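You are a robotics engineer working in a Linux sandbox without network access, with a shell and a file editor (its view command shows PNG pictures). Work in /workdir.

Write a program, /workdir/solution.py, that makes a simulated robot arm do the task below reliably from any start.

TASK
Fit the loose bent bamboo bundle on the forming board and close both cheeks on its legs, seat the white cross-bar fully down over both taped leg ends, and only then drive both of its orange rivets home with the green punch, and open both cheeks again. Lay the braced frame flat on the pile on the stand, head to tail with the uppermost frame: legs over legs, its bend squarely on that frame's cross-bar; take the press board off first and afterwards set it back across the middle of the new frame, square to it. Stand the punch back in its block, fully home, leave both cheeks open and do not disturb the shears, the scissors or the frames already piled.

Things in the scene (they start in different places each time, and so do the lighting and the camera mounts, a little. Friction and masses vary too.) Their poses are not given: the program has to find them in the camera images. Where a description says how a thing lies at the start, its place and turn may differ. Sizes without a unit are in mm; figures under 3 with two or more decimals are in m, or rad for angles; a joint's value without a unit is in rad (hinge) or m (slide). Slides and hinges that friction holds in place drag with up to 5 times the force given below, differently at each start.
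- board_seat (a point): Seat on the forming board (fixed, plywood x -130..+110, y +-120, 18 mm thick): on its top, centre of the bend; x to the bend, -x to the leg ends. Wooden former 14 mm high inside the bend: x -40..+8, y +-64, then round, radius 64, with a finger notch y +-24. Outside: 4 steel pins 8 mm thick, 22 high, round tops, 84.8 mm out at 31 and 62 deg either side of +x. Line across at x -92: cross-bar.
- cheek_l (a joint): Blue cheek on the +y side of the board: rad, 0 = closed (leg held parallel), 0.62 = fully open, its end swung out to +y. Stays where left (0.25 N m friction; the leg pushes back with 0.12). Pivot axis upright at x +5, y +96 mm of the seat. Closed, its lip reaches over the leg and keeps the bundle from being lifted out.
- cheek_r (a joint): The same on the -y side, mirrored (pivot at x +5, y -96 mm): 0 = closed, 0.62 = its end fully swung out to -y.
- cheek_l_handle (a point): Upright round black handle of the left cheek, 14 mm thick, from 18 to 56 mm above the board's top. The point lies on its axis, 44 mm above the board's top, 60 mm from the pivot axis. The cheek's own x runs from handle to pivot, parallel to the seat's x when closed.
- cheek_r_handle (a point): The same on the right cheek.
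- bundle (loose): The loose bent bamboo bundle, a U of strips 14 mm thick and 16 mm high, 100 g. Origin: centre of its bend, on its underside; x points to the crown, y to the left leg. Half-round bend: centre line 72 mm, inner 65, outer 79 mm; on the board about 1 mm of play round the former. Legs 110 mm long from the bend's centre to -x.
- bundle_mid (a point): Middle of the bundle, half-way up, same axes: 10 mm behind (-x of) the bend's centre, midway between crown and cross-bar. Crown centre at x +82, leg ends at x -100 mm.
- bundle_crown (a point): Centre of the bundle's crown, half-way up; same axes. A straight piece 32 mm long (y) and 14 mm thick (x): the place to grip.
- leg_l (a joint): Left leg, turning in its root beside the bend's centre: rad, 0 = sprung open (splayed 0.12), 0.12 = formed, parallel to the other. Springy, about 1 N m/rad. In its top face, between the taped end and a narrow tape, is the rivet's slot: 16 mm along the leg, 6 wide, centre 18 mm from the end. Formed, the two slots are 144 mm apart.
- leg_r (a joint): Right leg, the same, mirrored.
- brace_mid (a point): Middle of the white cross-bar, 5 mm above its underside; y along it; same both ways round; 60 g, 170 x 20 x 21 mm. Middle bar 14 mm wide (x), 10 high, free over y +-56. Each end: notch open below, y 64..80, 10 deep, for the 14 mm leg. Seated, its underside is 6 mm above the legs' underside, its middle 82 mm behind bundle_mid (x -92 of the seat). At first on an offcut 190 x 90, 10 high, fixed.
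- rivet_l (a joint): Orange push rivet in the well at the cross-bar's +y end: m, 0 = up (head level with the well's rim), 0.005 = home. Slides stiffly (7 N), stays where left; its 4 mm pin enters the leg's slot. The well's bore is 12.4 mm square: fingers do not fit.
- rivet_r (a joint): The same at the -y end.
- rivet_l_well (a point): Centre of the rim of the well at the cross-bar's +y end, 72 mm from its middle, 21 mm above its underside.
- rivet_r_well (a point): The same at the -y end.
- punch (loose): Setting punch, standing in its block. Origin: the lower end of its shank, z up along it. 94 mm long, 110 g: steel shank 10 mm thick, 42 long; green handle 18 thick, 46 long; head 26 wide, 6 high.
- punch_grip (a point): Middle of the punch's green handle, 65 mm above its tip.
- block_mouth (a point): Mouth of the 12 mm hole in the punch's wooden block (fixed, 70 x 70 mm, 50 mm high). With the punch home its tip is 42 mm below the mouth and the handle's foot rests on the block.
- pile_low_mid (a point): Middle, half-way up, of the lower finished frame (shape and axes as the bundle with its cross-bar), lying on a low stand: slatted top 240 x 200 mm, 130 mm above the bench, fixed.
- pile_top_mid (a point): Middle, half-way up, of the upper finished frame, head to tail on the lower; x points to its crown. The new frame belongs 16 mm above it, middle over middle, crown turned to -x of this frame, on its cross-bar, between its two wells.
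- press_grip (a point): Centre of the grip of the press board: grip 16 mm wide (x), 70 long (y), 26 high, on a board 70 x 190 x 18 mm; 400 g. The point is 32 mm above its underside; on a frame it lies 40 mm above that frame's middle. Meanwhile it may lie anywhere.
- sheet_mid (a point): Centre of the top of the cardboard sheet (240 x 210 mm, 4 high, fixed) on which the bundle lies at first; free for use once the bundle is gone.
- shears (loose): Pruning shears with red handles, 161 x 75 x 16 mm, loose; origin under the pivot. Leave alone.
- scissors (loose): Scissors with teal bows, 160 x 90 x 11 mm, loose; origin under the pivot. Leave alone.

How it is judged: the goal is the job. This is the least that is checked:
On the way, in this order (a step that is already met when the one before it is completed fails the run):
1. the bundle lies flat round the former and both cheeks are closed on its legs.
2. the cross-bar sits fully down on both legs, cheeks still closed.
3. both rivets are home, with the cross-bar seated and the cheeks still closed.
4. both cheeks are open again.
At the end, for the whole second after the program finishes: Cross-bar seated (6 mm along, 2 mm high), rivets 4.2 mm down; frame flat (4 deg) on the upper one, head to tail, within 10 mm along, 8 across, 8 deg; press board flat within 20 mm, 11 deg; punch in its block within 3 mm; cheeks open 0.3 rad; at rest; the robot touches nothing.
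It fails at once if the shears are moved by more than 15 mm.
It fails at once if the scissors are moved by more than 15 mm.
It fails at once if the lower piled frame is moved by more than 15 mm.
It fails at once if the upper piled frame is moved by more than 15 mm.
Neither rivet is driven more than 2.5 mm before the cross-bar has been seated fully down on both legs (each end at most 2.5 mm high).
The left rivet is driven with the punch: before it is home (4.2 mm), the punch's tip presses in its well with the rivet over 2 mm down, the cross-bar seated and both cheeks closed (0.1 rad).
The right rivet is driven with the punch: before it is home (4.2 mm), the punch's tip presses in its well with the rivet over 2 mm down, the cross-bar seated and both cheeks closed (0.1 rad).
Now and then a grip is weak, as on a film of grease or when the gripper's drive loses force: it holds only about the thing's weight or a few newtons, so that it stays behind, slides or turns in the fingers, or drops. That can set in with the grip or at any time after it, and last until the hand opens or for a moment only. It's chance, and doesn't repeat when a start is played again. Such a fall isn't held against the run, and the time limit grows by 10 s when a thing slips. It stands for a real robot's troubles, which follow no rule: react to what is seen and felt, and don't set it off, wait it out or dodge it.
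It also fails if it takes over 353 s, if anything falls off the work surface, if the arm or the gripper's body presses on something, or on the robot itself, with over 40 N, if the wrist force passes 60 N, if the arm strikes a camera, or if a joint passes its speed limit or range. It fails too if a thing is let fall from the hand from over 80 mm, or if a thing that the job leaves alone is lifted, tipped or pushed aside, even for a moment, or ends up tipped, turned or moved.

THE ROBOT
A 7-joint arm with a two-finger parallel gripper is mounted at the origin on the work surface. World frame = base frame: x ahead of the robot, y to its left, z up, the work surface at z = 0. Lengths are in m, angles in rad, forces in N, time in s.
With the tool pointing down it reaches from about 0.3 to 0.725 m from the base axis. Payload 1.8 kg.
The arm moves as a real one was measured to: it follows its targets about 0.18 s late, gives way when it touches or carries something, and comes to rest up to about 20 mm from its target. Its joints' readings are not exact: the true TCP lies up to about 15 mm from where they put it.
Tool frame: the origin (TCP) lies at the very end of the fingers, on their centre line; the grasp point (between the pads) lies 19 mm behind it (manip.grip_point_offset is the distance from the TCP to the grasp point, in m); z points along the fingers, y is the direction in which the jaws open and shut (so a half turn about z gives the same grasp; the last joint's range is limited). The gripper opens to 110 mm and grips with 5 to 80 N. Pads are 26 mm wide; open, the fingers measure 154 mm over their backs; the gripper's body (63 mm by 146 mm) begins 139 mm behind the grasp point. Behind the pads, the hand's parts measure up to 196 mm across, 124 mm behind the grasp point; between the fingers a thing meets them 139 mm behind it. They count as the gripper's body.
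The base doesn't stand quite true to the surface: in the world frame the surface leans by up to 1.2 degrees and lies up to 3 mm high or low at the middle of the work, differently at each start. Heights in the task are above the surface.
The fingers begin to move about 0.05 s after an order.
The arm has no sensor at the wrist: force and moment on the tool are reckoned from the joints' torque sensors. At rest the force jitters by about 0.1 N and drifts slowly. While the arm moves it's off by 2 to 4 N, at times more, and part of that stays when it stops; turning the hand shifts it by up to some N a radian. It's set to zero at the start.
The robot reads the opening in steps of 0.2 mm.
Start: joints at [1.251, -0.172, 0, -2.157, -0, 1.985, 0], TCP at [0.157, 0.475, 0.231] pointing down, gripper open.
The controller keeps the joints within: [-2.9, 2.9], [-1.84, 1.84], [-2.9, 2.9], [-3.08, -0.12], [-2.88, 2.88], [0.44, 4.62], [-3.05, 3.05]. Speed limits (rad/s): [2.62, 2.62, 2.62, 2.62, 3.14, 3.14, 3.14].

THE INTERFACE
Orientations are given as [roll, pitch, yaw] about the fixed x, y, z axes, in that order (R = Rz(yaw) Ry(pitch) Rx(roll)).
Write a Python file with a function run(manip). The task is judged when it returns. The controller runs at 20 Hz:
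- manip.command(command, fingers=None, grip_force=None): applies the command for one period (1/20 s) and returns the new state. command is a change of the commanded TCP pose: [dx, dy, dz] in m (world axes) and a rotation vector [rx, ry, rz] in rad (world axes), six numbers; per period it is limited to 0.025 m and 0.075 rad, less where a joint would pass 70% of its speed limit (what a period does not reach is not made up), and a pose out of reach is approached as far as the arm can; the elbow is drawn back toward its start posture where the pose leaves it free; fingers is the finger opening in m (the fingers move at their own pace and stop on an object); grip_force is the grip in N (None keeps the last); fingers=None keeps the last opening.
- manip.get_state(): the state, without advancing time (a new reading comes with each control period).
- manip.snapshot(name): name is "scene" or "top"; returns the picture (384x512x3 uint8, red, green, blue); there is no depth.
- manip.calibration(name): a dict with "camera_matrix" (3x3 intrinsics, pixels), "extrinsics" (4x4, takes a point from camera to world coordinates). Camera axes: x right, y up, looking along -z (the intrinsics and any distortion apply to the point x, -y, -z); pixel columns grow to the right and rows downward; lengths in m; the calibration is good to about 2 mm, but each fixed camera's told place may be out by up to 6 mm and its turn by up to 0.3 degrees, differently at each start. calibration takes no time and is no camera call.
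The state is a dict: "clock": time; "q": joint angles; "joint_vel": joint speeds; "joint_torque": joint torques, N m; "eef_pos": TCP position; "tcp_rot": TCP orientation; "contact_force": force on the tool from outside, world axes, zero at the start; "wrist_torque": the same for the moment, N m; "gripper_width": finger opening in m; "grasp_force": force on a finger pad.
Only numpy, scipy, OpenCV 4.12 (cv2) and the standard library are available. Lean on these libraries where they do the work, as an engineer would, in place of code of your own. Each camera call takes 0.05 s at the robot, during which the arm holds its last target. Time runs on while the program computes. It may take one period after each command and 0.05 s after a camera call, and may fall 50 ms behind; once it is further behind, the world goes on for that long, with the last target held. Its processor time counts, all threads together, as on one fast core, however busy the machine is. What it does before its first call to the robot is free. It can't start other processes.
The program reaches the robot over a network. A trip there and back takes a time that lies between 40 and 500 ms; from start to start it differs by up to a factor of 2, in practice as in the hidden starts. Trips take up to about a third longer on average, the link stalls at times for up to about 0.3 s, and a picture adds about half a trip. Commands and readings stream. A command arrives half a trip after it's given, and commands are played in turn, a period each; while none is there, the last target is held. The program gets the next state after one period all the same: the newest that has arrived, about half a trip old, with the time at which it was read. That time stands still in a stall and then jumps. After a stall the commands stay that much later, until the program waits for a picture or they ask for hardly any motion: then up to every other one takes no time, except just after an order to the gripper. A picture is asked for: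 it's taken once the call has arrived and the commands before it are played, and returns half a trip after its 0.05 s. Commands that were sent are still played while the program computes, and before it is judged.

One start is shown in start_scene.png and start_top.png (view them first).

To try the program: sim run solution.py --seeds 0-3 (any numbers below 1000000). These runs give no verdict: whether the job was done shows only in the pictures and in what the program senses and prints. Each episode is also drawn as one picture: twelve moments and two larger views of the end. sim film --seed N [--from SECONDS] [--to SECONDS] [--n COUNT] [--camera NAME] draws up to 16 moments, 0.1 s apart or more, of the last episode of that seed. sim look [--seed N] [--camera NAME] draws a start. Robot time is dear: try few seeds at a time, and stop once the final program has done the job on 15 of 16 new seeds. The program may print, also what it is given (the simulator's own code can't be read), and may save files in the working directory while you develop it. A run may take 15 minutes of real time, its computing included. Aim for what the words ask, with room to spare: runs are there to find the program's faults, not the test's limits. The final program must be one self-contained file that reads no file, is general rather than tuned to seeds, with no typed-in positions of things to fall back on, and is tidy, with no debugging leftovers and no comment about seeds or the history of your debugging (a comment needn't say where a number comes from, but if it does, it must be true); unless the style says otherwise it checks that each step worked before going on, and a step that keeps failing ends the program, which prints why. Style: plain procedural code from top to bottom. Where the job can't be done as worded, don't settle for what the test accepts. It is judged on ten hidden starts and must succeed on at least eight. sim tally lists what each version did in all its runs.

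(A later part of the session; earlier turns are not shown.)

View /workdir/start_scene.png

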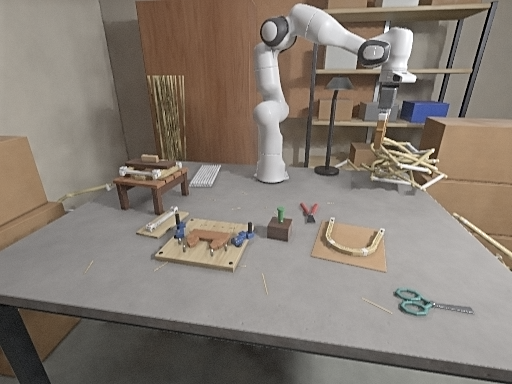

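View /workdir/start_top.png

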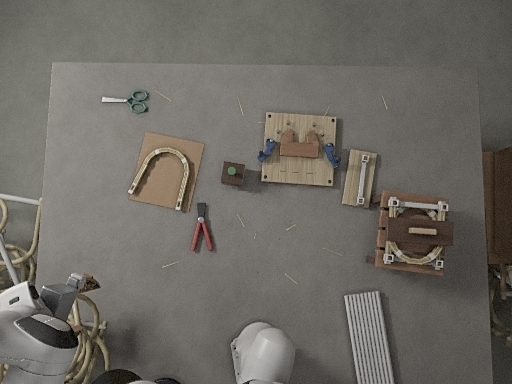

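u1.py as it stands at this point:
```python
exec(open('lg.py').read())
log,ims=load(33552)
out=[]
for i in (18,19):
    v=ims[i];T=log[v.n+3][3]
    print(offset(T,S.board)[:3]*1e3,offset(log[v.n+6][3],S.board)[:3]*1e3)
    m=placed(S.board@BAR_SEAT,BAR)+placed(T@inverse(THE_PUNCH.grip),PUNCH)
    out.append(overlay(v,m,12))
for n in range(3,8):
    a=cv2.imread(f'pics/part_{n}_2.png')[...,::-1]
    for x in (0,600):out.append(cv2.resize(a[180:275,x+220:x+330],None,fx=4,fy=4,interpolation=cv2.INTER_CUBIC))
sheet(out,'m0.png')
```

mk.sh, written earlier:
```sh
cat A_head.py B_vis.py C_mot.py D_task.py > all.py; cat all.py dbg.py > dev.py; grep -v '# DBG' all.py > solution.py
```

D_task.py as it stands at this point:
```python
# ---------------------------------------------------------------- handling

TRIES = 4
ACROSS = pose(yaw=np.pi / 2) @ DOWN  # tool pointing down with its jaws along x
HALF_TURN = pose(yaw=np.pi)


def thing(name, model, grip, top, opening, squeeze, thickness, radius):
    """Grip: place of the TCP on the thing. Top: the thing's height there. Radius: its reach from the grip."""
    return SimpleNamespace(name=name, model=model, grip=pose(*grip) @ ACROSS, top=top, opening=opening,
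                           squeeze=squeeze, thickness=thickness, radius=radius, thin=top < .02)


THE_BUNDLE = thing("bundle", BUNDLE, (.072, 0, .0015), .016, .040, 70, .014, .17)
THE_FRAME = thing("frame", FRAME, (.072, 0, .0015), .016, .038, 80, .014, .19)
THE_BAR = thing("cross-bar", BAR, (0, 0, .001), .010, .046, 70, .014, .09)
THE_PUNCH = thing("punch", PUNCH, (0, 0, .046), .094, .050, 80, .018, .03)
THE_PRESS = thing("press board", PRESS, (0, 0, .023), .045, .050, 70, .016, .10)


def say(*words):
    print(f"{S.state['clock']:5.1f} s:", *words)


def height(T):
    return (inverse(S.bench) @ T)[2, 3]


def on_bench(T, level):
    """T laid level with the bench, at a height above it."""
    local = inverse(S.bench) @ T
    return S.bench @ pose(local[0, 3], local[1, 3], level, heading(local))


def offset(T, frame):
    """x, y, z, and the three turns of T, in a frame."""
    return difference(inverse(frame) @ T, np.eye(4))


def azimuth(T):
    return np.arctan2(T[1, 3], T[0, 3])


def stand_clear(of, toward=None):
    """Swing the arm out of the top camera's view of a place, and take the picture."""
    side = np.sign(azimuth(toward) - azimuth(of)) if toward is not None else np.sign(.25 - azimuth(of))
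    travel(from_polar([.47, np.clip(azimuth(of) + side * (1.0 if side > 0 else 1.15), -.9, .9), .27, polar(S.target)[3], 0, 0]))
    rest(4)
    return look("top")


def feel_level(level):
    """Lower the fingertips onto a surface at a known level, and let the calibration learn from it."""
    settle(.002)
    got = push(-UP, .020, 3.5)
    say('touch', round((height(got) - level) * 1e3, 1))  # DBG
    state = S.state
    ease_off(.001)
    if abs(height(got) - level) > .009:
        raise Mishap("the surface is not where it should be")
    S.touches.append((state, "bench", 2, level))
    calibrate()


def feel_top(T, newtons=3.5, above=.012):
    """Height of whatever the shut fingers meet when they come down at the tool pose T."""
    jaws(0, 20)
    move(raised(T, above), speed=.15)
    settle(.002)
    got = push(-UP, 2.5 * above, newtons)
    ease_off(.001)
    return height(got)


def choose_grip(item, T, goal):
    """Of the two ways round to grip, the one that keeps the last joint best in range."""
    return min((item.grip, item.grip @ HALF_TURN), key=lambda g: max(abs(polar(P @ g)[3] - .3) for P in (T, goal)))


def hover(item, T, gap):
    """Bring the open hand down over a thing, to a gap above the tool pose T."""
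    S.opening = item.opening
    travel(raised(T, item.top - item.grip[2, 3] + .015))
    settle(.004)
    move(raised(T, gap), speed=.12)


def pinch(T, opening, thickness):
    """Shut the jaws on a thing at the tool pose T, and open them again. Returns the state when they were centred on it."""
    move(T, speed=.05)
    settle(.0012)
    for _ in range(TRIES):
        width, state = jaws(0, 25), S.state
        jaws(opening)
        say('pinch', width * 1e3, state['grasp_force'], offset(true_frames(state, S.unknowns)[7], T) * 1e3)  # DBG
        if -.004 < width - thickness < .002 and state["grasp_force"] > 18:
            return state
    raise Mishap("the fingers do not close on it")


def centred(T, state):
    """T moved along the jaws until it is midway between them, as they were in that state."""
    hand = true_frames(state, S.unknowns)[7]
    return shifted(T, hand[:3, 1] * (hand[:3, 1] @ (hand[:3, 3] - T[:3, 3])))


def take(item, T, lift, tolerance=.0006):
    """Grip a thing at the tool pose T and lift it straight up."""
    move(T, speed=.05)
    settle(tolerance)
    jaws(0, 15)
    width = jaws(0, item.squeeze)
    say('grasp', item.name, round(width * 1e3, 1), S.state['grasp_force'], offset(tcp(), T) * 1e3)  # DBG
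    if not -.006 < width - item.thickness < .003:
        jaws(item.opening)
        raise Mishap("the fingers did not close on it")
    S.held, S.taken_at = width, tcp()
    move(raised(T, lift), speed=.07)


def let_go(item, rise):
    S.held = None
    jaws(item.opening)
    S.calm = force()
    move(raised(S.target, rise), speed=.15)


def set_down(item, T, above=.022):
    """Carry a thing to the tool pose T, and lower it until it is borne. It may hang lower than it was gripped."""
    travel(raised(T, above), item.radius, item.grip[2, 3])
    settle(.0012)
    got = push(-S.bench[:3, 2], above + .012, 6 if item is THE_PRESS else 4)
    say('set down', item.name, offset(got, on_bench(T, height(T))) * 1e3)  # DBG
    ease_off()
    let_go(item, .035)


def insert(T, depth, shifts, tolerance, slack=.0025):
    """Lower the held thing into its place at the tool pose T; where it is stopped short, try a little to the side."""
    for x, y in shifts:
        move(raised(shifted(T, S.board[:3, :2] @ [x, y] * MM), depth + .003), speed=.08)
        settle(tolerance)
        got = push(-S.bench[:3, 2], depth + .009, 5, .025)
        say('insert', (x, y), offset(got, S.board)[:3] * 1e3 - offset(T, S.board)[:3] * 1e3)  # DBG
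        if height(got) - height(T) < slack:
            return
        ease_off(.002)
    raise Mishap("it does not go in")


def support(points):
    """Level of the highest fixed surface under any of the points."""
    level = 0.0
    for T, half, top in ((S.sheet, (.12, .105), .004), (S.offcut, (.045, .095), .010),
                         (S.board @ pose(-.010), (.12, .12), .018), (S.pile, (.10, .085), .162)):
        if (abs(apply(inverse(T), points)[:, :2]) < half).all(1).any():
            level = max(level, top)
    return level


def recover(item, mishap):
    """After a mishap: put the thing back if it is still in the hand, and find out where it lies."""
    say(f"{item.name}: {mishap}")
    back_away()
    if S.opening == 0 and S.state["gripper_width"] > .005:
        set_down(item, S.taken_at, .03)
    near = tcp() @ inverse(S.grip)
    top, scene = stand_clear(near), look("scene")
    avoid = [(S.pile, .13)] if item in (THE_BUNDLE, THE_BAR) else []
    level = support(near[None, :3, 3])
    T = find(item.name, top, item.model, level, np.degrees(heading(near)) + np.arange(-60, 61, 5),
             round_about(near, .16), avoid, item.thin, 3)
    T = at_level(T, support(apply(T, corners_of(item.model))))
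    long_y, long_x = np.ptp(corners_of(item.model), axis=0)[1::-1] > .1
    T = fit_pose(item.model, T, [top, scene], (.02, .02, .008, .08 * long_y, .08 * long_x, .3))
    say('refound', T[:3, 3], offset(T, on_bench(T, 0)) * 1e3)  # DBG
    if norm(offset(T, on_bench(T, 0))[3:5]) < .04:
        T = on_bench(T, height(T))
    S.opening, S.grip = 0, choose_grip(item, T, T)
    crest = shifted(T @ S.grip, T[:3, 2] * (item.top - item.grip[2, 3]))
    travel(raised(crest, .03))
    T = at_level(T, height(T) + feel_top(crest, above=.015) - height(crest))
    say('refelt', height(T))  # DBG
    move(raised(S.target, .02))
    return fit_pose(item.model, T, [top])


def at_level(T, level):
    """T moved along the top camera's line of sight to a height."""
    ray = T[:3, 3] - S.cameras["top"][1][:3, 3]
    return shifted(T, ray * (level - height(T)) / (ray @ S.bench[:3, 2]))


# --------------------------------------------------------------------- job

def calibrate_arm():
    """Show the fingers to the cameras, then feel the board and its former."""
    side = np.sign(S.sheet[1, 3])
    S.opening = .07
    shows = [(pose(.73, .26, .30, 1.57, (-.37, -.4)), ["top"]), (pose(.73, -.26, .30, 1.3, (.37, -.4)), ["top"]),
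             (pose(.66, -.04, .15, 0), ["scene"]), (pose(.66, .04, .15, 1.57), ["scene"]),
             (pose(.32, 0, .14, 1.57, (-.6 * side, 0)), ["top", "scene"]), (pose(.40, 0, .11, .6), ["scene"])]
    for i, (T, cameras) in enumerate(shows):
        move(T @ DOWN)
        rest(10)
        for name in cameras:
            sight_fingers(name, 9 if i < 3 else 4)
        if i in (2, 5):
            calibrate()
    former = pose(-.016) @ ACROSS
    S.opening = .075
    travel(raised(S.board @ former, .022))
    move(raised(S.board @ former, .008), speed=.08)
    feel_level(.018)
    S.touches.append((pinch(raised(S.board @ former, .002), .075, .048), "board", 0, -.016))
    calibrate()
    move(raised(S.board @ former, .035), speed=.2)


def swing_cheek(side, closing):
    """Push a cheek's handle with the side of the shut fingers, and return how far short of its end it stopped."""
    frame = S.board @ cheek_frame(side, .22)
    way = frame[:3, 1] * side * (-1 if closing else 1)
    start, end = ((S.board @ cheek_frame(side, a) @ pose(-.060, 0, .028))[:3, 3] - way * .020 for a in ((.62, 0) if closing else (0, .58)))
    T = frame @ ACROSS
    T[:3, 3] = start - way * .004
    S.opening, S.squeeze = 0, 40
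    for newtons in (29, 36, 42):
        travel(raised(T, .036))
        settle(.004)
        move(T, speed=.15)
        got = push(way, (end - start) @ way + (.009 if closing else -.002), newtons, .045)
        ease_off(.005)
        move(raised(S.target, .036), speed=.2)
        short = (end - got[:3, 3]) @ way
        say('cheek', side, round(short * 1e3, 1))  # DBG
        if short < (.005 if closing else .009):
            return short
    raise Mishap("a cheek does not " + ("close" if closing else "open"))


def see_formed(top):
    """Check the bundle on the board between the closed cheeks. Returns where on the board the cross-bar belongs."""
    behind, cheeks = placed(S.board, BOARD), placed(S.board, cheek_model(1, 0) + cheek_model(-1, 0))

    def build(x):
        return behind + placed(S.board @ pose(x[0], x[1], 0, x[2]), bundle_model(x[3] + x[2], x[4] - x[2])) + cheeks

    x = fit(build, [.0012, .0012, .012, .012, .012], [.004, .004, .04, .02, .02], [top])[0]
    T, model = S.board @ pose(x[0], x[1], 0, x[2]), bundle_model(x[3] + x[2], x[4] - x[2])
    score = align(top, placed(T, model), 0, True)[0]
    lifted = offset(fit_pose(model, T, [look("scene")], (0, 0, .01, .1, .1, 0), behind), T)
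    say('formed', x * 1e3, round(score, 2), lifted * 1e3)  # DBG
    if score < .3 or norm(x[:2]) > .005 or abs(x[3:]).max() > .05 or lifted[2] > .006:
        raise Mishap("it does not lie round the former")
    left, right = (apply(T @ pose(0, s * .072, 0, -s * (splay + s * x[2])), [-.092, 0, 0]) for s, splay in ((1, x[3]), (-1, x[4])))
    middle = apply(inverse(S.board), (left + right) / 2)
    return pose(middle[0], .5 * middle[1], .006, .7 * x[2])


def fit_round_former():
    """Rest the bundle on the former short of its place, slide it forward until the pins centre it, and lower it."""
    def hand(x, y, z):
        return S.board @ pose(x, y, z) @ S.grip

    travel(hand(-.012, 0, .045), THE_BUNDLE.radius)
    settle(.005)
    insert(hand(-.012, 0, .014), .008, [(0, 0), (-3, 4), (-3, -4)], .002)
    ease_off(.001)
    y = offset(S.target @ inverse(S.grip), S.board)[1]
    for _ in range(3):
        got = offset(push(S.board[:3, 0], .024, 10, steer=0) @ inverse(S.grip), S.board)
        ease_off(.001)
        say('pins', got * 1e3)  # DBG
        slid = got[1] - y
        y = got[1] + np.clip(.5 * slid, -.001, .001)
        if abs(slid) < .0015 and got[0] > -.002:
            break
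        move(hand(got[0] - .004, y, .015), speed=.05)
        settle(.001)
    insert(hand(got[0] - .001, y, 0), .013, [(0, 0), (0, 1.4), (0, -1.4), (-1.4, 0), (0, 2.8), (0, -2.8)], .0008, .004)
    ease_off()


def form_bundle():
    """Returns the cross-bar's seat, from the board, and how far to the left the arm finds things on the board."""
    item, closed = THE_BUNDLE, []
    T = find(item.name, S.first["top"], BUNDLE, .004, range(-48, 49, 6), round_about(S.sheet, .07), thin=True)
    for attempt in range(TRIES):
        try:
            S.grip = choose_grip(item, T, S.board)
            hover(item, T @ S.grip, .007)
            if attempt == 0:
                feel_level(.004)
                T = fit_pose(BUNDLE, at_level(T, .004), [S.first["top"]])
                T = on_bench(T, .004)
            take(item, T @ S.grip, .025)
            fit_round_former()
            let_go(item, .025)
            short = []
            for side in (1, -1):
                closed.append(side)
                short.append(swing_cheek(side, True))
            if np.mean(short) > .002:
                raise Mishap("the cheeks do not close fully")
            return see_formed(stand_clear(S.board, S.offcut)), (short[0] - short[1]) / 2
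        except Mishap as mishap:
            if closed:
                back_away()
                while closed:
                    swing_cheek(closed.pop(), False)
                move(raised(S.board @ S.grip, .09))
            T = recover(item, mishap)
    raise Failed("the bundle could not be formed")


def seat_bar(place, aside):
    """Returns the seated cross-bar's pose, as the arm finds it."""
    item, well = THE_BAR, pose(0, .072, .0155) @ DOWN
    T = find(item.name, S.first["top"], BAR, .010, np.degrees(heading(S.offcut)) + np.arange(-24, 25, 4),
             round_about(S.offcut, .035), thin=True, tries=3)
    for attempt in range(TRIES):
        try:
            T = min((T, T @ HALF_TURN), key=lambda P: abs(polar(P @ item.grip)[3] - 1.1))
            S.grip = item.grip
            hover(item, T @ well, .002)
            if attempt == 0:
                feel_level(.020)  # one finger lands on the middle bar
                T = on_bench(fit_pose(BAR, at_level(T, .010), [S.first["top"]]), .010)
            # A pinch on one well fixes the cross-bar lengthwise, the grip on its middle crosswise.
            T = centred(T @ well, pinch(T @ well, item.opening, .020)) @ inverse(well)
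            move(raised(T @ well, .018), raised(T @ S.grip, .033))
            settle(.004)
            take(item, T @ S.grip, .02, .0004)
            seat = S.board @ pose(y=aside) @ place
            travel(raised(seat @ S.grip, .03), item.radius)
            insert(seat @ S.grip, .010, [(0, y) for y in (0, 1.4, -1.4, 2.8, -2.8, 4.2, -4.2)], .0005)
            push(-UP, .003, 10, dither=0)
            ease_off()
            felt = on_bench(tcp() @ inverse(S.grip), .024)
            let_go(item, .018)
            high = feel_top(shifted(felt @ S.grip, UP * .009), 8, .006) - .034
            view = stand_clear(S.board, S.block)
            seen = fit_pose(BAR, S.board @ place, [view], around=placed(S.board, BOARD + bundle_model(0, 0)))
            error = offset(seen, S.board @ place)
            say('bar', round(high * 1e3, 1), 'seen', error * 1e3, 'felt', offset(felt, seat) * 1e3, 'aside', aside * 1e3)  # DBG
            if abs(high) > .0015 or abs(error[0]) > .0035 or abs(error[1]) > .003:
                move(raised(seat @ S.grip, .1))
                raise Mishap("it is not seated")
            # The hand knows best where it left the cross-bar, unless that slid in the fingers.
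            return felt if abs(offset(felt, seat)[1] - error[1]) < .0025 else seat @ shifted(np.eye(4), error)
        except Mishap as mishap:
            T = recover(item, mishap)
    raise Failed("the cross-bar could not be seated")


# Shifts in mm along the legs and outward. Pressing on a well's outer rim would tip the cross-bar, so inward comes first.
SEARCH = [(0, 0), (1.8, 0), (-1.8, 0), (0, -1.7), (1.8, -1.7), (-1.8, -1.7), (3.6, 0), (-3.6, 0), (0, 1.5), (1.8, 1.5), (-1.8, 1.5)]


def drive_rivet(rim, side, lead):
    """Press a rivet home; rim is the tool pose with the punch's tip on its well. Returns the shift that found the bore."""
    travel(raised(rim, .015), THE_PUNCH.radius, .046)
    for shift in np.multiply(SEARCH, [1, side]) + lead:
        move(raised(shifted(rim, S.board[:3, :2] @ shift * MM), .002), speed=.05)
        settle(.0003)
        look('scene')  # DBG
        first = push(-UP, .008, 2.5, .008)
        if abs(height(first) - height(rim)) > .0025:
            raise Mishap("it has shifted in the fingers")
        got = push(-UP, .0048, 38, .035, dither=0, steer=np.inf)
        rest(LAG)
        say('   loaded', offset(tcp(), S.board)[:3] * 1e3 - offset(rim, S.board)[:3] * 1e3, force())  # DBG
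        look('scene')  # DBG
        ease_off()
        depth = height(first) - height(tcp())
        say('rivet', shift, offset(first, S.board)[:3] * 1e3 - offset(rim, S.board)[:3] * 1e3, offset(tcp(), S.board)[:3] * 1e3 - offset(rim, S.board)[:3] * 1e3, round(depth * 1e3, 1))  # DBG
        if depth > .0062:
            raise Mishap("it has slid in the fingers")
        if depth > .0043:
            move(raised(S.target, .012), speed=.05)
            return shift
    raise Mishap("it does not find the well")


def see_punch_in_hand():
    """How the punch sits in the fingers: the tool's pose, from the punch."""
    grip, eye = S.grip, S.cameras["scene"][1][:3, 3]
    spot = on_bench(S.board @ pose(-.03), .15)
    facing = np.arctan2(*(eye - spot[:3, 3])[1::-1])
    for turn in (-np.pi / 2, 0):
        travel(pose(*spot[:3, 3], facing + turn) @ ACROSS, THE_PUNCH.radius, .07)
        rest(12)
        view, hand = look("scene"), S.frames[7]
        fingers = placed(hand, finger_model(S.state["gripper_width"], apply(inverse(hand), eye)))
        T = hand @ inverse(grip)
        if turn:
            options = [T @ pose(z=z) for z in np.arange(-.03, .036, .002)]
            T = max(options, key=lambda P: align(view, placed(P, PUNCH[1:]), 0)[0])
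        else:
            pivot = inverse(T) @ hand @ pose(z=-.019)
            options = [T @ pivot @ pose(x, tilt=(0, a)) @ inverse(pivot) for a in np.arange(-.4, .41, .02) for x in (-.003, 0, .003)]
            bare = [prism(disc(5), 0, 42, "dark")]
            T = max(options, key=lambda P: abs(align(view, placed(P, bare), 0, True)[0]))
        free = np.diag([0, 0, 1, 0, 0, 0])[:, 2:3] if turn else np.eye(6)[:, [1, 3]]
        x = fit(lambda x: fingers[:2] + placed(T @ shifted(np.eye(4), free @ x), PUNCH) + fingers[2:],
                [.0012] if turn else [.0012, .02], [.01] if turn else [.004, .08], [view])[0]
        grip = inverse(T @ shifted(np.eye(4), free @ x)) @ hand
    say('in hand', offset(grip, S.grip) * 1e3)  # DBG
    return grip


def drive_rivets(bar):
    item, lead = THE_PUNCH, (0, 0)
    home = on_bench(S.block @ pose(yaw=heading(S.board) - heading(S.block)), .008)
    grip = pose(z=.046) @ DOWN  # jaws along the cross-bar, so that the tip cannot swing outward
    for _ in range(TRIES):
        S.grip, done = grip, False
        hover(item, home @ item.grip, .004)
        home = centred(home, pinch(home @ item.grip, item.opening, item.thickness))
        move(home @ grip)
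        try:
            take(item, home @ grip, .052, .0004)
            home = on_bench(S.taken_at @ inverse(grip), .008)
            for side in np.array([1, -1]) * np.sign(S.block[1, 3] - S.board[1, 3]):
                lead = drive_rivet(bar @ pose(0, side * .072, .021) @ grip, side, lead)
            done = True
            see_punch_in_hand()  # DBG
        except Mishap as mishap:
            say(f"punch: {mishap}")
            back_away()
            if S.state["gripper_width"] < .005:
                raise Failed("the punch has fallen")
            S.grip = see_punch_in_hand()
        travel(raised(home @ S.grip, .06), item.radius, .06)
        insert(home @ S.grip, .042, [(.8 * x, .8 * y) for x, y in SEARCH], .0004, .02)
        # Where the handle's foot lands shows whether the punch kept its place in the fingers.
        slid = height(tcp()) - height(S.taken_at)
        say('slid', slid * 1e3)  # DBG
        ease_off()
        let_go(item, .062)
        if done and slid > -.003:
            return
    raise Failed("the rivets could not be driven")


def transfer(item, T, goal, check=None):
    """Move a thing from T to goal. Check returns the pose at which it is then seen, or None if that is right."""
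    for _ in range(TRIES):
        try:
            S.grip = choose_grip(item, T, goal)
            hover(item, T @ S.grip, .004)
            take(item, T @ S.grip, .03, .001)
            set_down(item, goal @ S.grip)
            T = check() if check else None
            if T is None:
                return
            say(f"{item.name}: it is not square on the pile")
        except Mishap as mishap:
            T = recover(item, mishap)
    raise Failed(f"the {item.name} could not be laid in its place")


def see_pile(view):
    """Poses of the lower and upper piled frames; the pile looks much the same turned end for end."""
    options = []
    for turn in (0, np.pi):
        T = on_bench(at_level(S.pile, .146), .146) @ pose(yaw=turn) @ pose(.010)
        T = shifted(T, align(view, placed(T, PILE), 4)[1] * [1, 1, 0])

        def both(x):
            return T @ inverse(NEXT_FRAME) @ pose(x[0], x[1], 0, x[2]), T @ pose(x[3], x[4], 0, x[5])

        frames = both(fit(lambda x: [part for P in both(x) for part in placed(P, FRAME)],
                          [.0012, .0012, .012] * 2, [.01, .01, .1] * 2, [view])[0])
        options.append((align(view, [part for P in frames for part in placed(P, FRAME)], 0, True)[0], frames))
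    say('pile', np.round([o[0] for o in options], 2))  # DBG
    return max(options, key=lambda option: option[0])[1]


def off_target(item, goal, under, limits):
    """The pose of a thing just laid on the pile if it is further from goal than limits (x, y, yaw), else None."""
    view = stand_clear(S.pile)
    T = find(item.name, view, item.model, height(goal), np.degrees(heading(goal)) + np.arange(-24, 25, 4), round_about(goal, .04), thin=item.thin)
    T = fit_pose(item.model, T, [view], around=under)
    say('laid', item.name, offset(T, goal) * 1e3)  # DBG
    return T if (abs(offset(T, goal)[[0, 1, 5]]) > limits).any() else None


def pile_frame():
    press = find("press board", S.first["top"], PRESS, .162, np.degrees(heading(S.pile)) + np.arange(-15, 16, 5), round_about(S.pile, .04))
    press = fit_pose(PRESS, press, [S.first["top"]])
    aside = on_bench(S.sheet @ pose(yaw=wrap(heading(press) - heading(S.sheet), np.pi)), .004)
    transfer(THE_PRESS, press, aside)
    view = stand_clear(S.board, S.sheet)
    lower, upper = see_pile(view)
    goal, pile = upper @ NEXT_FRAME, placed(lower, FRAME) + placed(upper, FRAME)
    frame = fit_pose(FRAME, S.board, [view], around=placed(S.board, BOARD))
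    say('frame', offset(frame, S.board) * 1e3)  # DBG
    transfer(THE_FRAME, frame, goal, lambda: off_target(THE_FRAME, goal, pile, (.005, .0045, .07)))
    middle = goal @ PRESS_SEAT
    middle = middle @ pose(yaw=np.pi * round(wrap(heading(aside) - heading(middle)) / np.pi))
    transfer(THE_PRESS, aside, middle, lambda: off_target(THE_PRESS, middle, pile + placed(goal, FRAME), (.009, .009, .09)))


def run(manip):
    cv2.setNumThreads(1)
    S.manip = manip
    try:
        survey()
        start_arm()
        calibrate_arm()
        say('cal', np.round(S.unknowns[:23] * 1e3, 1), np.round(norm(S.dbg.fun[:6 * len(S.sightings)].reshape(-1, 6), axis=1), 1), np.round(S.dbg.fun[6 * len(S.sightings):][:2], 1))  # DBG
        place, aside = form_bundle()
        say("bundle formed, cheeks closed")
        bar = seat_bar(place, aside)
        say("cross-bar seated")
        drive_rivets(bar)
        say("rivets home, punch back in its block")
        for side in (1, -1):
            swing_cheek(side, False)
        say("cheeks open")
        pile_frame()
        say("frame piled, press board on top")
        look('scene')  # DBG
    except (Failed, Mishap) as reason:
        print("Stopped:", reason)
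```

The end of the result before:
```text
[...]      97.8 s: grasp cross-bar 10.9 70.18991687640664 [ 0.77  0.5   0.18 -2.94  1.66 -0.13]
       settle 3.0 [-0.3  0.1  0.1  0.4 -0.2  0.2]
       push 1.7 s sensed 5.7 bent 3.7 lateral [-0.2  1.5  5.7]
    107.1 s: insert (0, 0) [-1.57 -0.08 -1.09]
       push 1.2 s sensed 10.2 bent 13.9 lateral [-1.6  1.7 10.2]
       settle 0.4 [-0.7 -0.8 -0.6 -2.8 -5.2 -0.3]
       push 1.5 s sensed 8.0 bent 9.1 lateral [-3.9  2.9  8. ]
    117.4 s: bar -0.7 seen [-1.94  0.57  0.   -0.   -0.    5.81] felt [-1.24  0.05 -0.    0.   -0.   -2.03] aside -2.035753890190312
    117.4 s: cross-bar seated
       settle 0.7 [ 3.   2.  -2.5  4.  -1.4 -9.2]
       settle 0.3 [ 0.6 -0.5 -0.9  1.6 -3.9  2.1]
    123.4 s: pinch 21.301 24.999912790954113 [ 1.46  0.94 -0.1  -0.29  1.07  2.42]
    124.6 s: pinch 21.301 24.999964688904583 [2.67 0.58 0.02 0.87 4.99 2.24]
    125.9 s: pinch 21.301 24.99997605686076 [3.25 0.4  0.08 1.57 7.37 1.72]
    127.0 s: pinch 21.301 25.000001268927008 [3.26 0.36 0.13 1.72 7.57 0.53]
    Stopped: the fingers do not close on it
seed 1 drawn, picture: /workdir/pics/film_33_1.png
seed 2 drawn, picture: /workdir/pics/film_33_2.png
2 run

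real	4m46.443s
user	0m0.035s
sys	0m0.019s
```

```bash
cd /workdir && export OMP_NUM_THREADS=1 OPENBLAS_NUM_THREADS=1; ls -la d/r_*; cat > u1.py <<'E'
import pickle,numpy as np
for tag in (34657,33552):
    f=open(f'd/r_{tag}.pk','rb');L=[]
    while 1:
        try:r=pickle.load(f)
        except Exception:break
        if r[0]=='c':L.append(r[3])
    print(tag,len(L));last=None
    for s in L:
        k=(round(s['gripper_width']*1e3,1),round(s['grasp_force']/3))
        if k!=last and s['grasp_force']>1 and 15<k[0]<27:print(round(s['clock'],2),k[0],round(s['grasp_force'],1),round(s['eef_pos'][2],3),end=' | ')
        last=k
    print()
E
python3 u1.py
```

```text
-rw-r--r-- 1 agent agent  9994534 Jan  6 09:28 d/r_33552.pk
-rw-r--r-- 1 agent agent 16161680 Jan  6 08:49 d/r_34657.pk
-rw-r--r-- 1 agent agent 10016346 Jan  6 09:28 d/r_34993.pk
34657 4080
154.62 18.1 80.1 0.062 | 206.82 19.9 39.1 0.062 | 
33552 2407
89.57 20.0 4.4 0.029 | 89.62 17.2 28.0 0.029 | 90.03 17.9 14.3 0.029 | 122.49 21.3 26.8 0.064 | 122.54 21.3 25.0 0.064 | 123.74 21.3 26.8 0.064 | 123.79 21.3 25.0 0.064 | 124.19 21.8 16.6 0.064 | 124.99 21.3 25.0 0.064 | 125.39 21.8 16.6 0.064 | 126.19 21.3 25.0 0.064 | 126.59 21.8 16.6 0.064 |
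```

```bash
cd /workdir && python3 - <<'E'
s=open('D_task.py').read()
s=s.replace("def pinch(T, opening, thickness):","def pinch(T, opening, thickness, squeeze=30):")
s=s.replace("jaws(0, 25), S.state","jaws(0, squeeze), S.state").replace('state["grasp_force"] > 18','state["grasp_force"] > .7 * squeeze')
s=s.replace("item.opening, item.thickness))","item.opening, item.thickness, item.squeeze))")
s=s.replace('''    jaws(0, 15)
    width''','''    jaws(0, 15)
    S.grip = S.grip @ pose(*offset(tcp(), T)[:3] * [1, 0, 1])
    width''')
s=s.replace('''            home = on_bench(S.taken_at @ inverse(grip), .008)''','''            home = on_bench(S.taken_at @ inverse(S.grip), .008)''')
s=s.replace("bar @ pose(0, side * .072, .021) @ grip,","bar @ pose(0, side * .072, .021) @ S.grip,")
open('D_task.py','w').write(s)
E
sh mk.sh; time sim run dev.py --seeds 2-3
```

```text
seed 2: ran (291.57 s, 6.93 s of it while the program computed)
  peaks (forces smoothed over 0.04 s; joint_speed as a share of its limit): {'wrist_N': 32.39, 'joint_speed': 0.46}
  printed:
    log 33552
    punch [0.83] forming board [0.89] pile [0.72] sheet [0.86] offcut [0.79]    settle 1.0 [1.1 0.9 2.1 4.1 0.8 0.5]
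       push 1.1 s sensed 3.8 bent 2.3 lateral [-2.  -0.6  3.8]
     22.9 s: touch 1.4
       settle 1.2 [-0.8  0.4  1.1  1.4  0.3 -1.7]
     26.8 s: pinch 45.824 29.95238721370697 [-1.26  0.99  0.98 -0.63 -1.53  0.74]
     27.4 s: cal [ 0.1  1.4  3.6 -2.6  5.8 -4.1 -0.9  1.5 -1.2  1.6 -8.   0.8 -1.2 -1.4 -0.3 -4.4 -0.6 -0.   2.   1.9  4.1 -0.8  0.8] [1.8 1.4 2.2 3.3 1.4 2.3 2.  1.8 2.5 1.6 4.9] [0.7 0.2]
    bundle [0.83]    settle 0.6 [ 1.4  1.1 -0.6  3.9  2.5 -2.6]
       settle 0.8 [ 0.2  1.8 -0.5  4.8  2.4  5.2]
       push 1.0 s sensed 3.9 bent 2.3 lateral [-2.2 -1.7  3.9]
     33.3 s: touch 3.8
       settle 1.6 [-0.2 -0.1  0.5 -0.5 -0.7 -0.2]
     37.3 s: grasp bundle 11.6 67.7157698571682 [ 0.43 -0.39  0.18 -0.42  1.11 -1.83]
       settle 0.8 [  3.7   1.6   2.8  -0.  -13.    3.2]
       settle 0.7 [ 1.5 -0.4 -0.9 -5.1 -2.  -2.4]
       push 1.2 s sensed 5.4 bent 3.2 lateral [-0.7 -0.5  5.4]
     43.8 s: insert (0, 0) [-0.63  0.05  0.45]
       push 2.6 s sensed 10.0 bent 9.4 lateral [-10.1  -1.4  -4.7]
     48.5 s: pins [ 1.64 -5.56 15.51 -1.24 18.81 15.17]
       settle 2.1 [-1.   0.   0.4 -2.2  0.5  4.4]
       push 2.1 s sensed 10.3 bent 9.4 lateral [-10.3  -1.6   2. ]
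     54.5 s: pins [ 1.42 -6.28 16.56  2.06 19.9   2.34]
       settle 1.3 [ 0.1 -0.   0.2 -1.5 -3.8  0.7]
       push 1.7 s sensed 6.0 bent 6.4 lateral [-1.6  0.9  6. ]
     57.9 s: insert (0, 0) [-1.28 -0.23  0.44]
       settle 0.3 [-3.3 -0.9 -4.1 -1.2 -6.9 -4.1]
       push 3.1 s sensed 29.1 bent 29.2 lateral [ 2.3 29.4 -1.8]
     68.5 s: cheek 1 -2.8
       settle 0.6 [ 2.1 -2.8 -1.4 -4.7 -2.4 11.1]
       push 3.2 s sensed 29.4 bent 29.1 lateral [  2.1 -29.6  -0.5]
     77.8 s: cheek -1 1.3
     80.1 s: formed [ 1.35 -0.03 40.23  0.49 -7.99] 0.71 [  0.    -0.    -0.86  -0.43 -10.2    0.  ]
     80.1 s: bundle formed, cheeks closed
    cross-bar [0.78 0.78 0.37]    settle 0.3 [ -1.    3.    0.    6.6  -8.5 -12.7]
       settle 2.1 [-1.   1.5  0.9  4.9  0.8 -1.8]
       push 1.2 s sensed 3.6 bent 2.9 lateral [-2.5 -0.7  3.6]
     90.0 s: touch 0.2
       settle 0.2 [-0.8 -0.4  1.7 -1.2  3.   1.1]
     92.8 s: pinch 17.005 31.24023977201432 [-0.6  -0.94  0.7   2.8  -1.98  1.12]
       settle 1.2 [ -3.3  -0.6   0.7 -10.4   6.7  10.9]
       settle 1.8 [-0.2 -0.   0.3  1.4  2.2 -0.1]
    100.3 s: grasp cross-bar 10.9 70.14407878217753 [ 0.72  0.65  0.4  -1.78  0.72 -0.21]
       settle 2.8 [-0.1  0.1  0.2  0.1 -1.   0.5]
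       push 2.0 s sensed 6.2 bent 4.8 lateral [-2.6 -2.5  6.2]
    109.7 s: insert (0, 0) [-2.47 -0.73 -1.46]
       push 0.9 s sensed 10.0 bent 12.0 lateral [-4.4  0.5 10. ]
       settle 0.4 [-0.8 -0.9 -0.6 -2.9 -5.6 -1. ]
       push 1.4 s sensed 8.1 bent 8.0 lateral [-2.5 -1.   8.1]
    119.5 s: bar -1.0 seen [-2.21  0.56  0.    0.   -0.   -2.4 ] felt [-2.42 -0.6   0.   -0.   -0.   -4.05] aside -2.0927777043602243
    119.5 s: cross-bar seated
       settle 0.6 [ 2.8  2.1 -2.6  4.8  0.1 -7.6]
       settle 0.2 [ 0.8 -0.1 -1.4  2.4 -3.4  1.1]
    125.4 s: pinch 18.078999999999997 79.99981476925313 [ 1.09  0.66 -0.46 -1.42 -0.27  1.11]
       settle 3.8 [-0.2  0.1 -0.4  0.4  0.1  0.5]
    132.6 s: grasp punch 18.1 79.99756269156933 [-0.17 -0.15 -0.25  1.75 -1.11  0.94]
       settle 3.2 [-0.1 -0.   0.1 -0.5 -0.6 -0.9]
       push 1.5 s sensed 2.5 bent 3.0 lateral [ 1.8 -0.4  2.5]
       push 1.2 s sensed 15.4 bent 20.0 lateral [-0.1 -1.5 15.4]
    143.2 s:    loaded [ 1.75 -0.77 -7.71] [-0.48 -3.15 22.61]
    144.8 s: rivet [0. 0.] [ 1.77 -0.55 -1.97] [-1.12 -1.08 -7.13] 5.2
       settle 3.1 [ 0.  -0.1 -0.  -0.1  0.3 -0.5]
       push 1.4 s sensed 2.7 bent 2.3 lateral [-2.2  1.7  2.7]
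       push 1.2 s sensed 17.6 bent 18.9 lateral [ 1.7 -0.7 17.6]
    154.2 s:    loaded [ 1.48 -1.14 -8.01] [-1.   -0.98 20.28]
    155.7 s: rivet [0. 0.] [ 0.15 -0.6  -2.21] [-0.2  -1.   -7.33] 5.1
    162.0 s: in hand [ -0.76  -2.22   5.21   2.83 -40.    -0.06]
       settle 2.7 [-0.1 -0.   0.1  1.   0.7  3. ]
       push 1.2 s sensed 5.3 bent 6.7 lateral [1.5 0.5 5.3]
    170.0 s: insert (0.0, 0.0) [ 0.34 -0.   41.35]
       settle 1.5 [-0.   0.1 -0.4  0.7 -1.   2.3]
       push 3.6 s sensed 7.2 bent 2.8 lateral [-2.5  0.9  7.2]
    176.4 s: insert (1.4400000000000002, 0.0) [ 1.18 -0.03  0.11]
    176.4 s: slid 0.16804374200547062
    178.6 s: rivets home, punch back in its block
       settle 0.6 [  3.5  -0.4  -3.2  -7.9 -14.8   1.2]
       push 2.1 s sensed 17.3 bent 19.0 lateral [ -6.3 -16.3   1.1]
    186.6 s: cheek 1 6.1
       settle 0.6 [ 3.3 -1.1 -2.3 -6.1 -5.5 -0.2]
       push 1.7 s sensed 8.1 bent 9.2 lateral [-5.5  7.2 -0.1]
    193.4 s: cheek -1 4.0
    193.4 s: cheeks open
    press board [0.87]    settle 0.2 [  1.9  -2.6  -3.4 -12.9  -5.4   4.3]
       settle 1.8 [-0.5  0.7  0.8  1.   1.7 -3. ]
    200.3 s: grasp press board 13.4 69.98360718156619 [ 0.38 -0.07  0.36 -3.33  2.34 -1.  ]
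       settle 2.0 [-0.7 -0.7  1.3  4.6 -0.5  2.6]
       push 2.1 s sensed 6.3 bent 6.5 lateral [-1.6 -1.8  6.2]
    209.6 s: set down press board [  -3.25    1.57    1.02 3138.07    4.82   -1.79]
    213.6 s: pile [0.55 0.53]
    213.6 s: frame [ 0.03  0.32 -0.   -0.   -0.    7.44]
       settle 0.5 [ 2.7 -0.6 -7.1 -1.5 -4.6  4.3]
       settle 0.9 [-0.1 -0.4 -1.1 -3.9  2.8 -5.6]
    221.1 s: grasp frame 11.3 80.08928910244322 [ -0.2    0.87   0.79  -1.85   4.02 -11.64]
       settle 2.1 [-0.8  0.6  0.1  2.2  1.4  4.2]
       push 2.2 s sensed 4.2 bent 6.6 lateral [-1.6  2.2  4.3]
    231.5 s: set down frame [    0.16     0.77     6.04 -3133.02     1.46    -4.9 ]
    frame [0.49] 236.6 s: laid frame [ -1.47 -10.72   0.    -0.    -0.    -9.1 ]
    236.6 s: frame: it is not square on the pile
       settle 0.5 [  1.9  -1.3  -4.6 -10.3  -7.7  -8.9]
       settle 0.6 [ 0.2  0.4 -1.4  2.2  2.1  0.3]
    243.6 s: grasp frame 11.8 76.55783787145083 [ 0.99 -0.06  1.05  5.43  2.06  2.06]
       settle 1.0 [ 0.9 -0.2  2.3 -4.9 -6.1  2.8]
       push 2.4 s sensed 4.1 bent 5.6 lateral [-2.4 -0.6  4.1]
    249.2 s: set down frame [   -0.09     0.01    -0.18 -3136.42    -2.16    -3.68]
    frame [0.54] 254.4 s: laid frame [-1.05 -5.53  0.   -0.    0.   88.81]
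    254.4 s: frame: it is not square on the pile
       settle 0.3 [ 1.   0.1 -3.8 -3.1 -6.6  1.8]
       settle 1.2 [-0.3  0.7  0.2  2.6  2.6 -0.9]
    261.7 s: grasp frame 11.6 74.9137797599542 [ 0.39 -0.1   0.27  2.66 -0.62 -0.39]
       settle 1.3 [-0.3  0.4  2.1 -0.6 -0.9 -3.6]
       push 2.1 s sensed 4.0 bent 5.0 lateral [-0.  -0.5  4. ]
    267.3 s: set down frame [    0.17     0.85     3.43 -3135.28     4.29    -4.59]
    frame [0.53] 272.4 s: laid frame [-1.32 -4.89  0.   -0.    0.   74.67]
    272.4 s: frame: it is not square on the pile
       settle 0.4 [ 0.9 -0.6 -3.9 -5.8 -9.1  3.5]
       settle 0.7 [-0.4  0.8 -1.5  3.1  1.5  2.7]
    279.1 s: grasp frame 11.5 77.31829016120173 [ 0.31 -0.88 -0.23  4.4   2.17  1.37]
       settle 1.2 [-0.   0.5  2.1 -1.5 -1.1 -3.7]
       push 1.9 s sensed 4.5 bent 3.4 lateral [-0.6 -0.9  4.5]
    284.4 s: set down frame [    0.42     1.06     4.21 -3134.73     3.25    -6.35]
    frame [0.53] 289.3 s: laid frame [-1.43 -6.22  0.   -0.    0.   65.35]
    289.3 s: frame: it is not square on the pile
    Stopped: the frame could not be laid in its place
seed 3: ran (128.7 s, 6.36 s of it while the program computed)
  peaks (forces smoothed over 0.04 s; joint_speed as a share of its limit): {'wrist_N': 33.72, 'joint_speed': 0.49}
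  printed:
    log 32752
    punch [0.81] forming board [0.9] pile [0.63] sheet [0.89] offcut [0.64]    settle 0.7 [ 1.3 -0.1  1.1 -0.1 -0.1 -1.5]
       push 1.0 s sensed 3.6 bent 3.3 lateral [-0.8  0.8  3.6]
     23.7 s: touch 4.5
       settle 0.3 [-0.9  0.4  0.9  0.1  1.4  0.7]
     26.5 s: pinch 45.824 29.98325938358903 [-0.43  2.83  0.94 -5.87  0.81  0.1 ]
     27.2 s: cal [  0.5  12.6   1.3   6.2  11.1 -14.2   1.6   2.2  -1.4   0.4   0.1   1.8  -1.   -0.2   1.5  -4.1   2.   -3.8   2.5  -0.1   3.8 -13.9   0. ] [3.3 1.6 2.  3.8 1.2 0.9 1.9 1.4 4.  1.3 2.7] [1.  0.4]
    bundle [0.81]    settle 0.7 [ 3.2 -0.2  0.5 -0.4 -7.4  1.1]
       settle 0.7 [ 1.1 -1.2 -0.7 -4.3  0.5 -0.2]
       push 1.2 s sensed 5.3 bent 1.9 lateral [-0.5  0.   5.3]
     32.9 s: touch -0.5
       settle 2.2 [-0.3  0.3  0.1  0.1 -0.1 -0. ]
     37.4 s: grasp bundle 11.5 26.09468439615739 [-0.38 -0.21  0.16  0.72  0.49  0.74]
     38.5 s: bundle: it slipped out of the fingers
    bundle [0.84 0.84 0.4 ]  42.4 s: refound [ 0.47 -0.28  0.  ] [ 0.   -0.    3.66  3.51  8.92 -0.02]
       settle 0.4 [-0.4  1.3 -2.7  6.7  6.6 -1.7]
       push 1.5 s sensed 4.7 bent 1.7 lateral [-2.6  1.4  4.7]
     53.4 s: refelt 0.003489069840534283
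       settle 0.5 [  1.9  -2.1   2.2 -14.6  -4.6   9.8]
       settle 3.1 [-0.2  0.1  0.5 -0.6 -0.5  0. ]
     64.4 s: grasp bundle 9.1 71.93215902560723 [-0.23 -0.63  0.56  1.26  1.09  0.51]
       settle 0.6 [ 3.5  0.1  3.7 -0.1 -8.4 -5.3]
       settle 0.7 [ 1.5  0.3 -1.1  4.1  0.4  1.3]
       push 1.4 s sensed 5.1 bent 4.6 lateral [-2.3  1.5  5.1]
     70.7 s: insert (0, 0) [-0.42  0.12  0.19]
       push 2.7 s sensed 10.1 bent 9.9 lateral [-10.    0.1  -4.7]
     75.4 s: pins [ 2.02  1.89 16.19 -2.3  19.66 -5.09]
       settle 2.2 [-1.   0.   0.3  0.3 -0.2 -0.8]
       push 2.2 s sensed 10.1 bent 10.0 lateral [-10.2   2.2   3.5]
     81.6 s: pins [ 1.73  3.03 17.09 -0.02 21.06 -0.14]
       settle 1.0 [ 0.2 -0.3 -0.1 -0.9 -3.2 -1. ]
       push 1.6 s sensed 5.8 bent 4.6 lateral [0.  1.6 5.8]
     84.5 s: insert (0, 0) [-1.4  -0.33  0.29]
       settle 0.4 [ -3.3  -1.   -4.2   3.4  -6.4 -10.9]
       push 3.4 s sensed 28.8 bent 30.5 lateral [ 3.8 28.7 -1.2]
     95.9 s: cheek 1 -4.6
       settle 0.4 [ 3.1  1.4 -5.7 -0.8 -3.6 14.3]
       push 3.2 s sensed 29.1 bent 30.7 lateral [  2.  -29.3  -1.3]
    105.0 s: cheek -1 -3.3
    108.1 s: formed [ 0.68  0.73 17.3  -5.91 -1.24] 0.74 [-0.    0.   -0.93  5.92 -3.25 -0.  ]
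    108.1 s: bundle formed, cheeks closed
    cross-bar [0.7  0.72 0.5 ]    settle 0.3 [ 0.7  1.4  1.4  7.3 -8.7 -6.4]
       settle 0.4 [ 0.   1.6 -2.4  5.3  1.2 -6.3]
       push 1.2 s sensed 3.6 bent 2.7 lateral [-0.4  0.1  3.6]
    114.4 s: touch -1.1
       settle 1.4 [-1.1  0.   0.4  2.2  0.8 -1.5]
    118.3 s: pinch 14.140999999999998 30.8340976859472 [ 0.03  0.91  0.2  -0.48 -1.72 -0.07]
    119.6 s: pinch 14.140999999999998 30.656144261811278 [ 0.11  0.97  0.01 -0.71 -1.53 -0.1 ]
    120.8 s: pinch 14.140999999999998 30.567735745589744 [ 0.16  1.05 -0.15 -0.94 -1.36 -0.08]
    122.1 s: pinch 14.140999999999998 30.495105823534914 [ 0.09  1.16 -0.24 -1.08 -1.3   0.1 ]
    122.1 s: cross-bar: the fingers do not close on it
    cross-bar [-0.1   0.35  0.38] Stopped: the cross-bar is not to be seen
seed 2 drawn, picture: /workdir/pics/film_35_2.png
seed 3 drawn, picture: /workdir/pics/film_35_3.png
2 run

real	11m20.277s
user	0m0.048s
sys	0m0.012s
```

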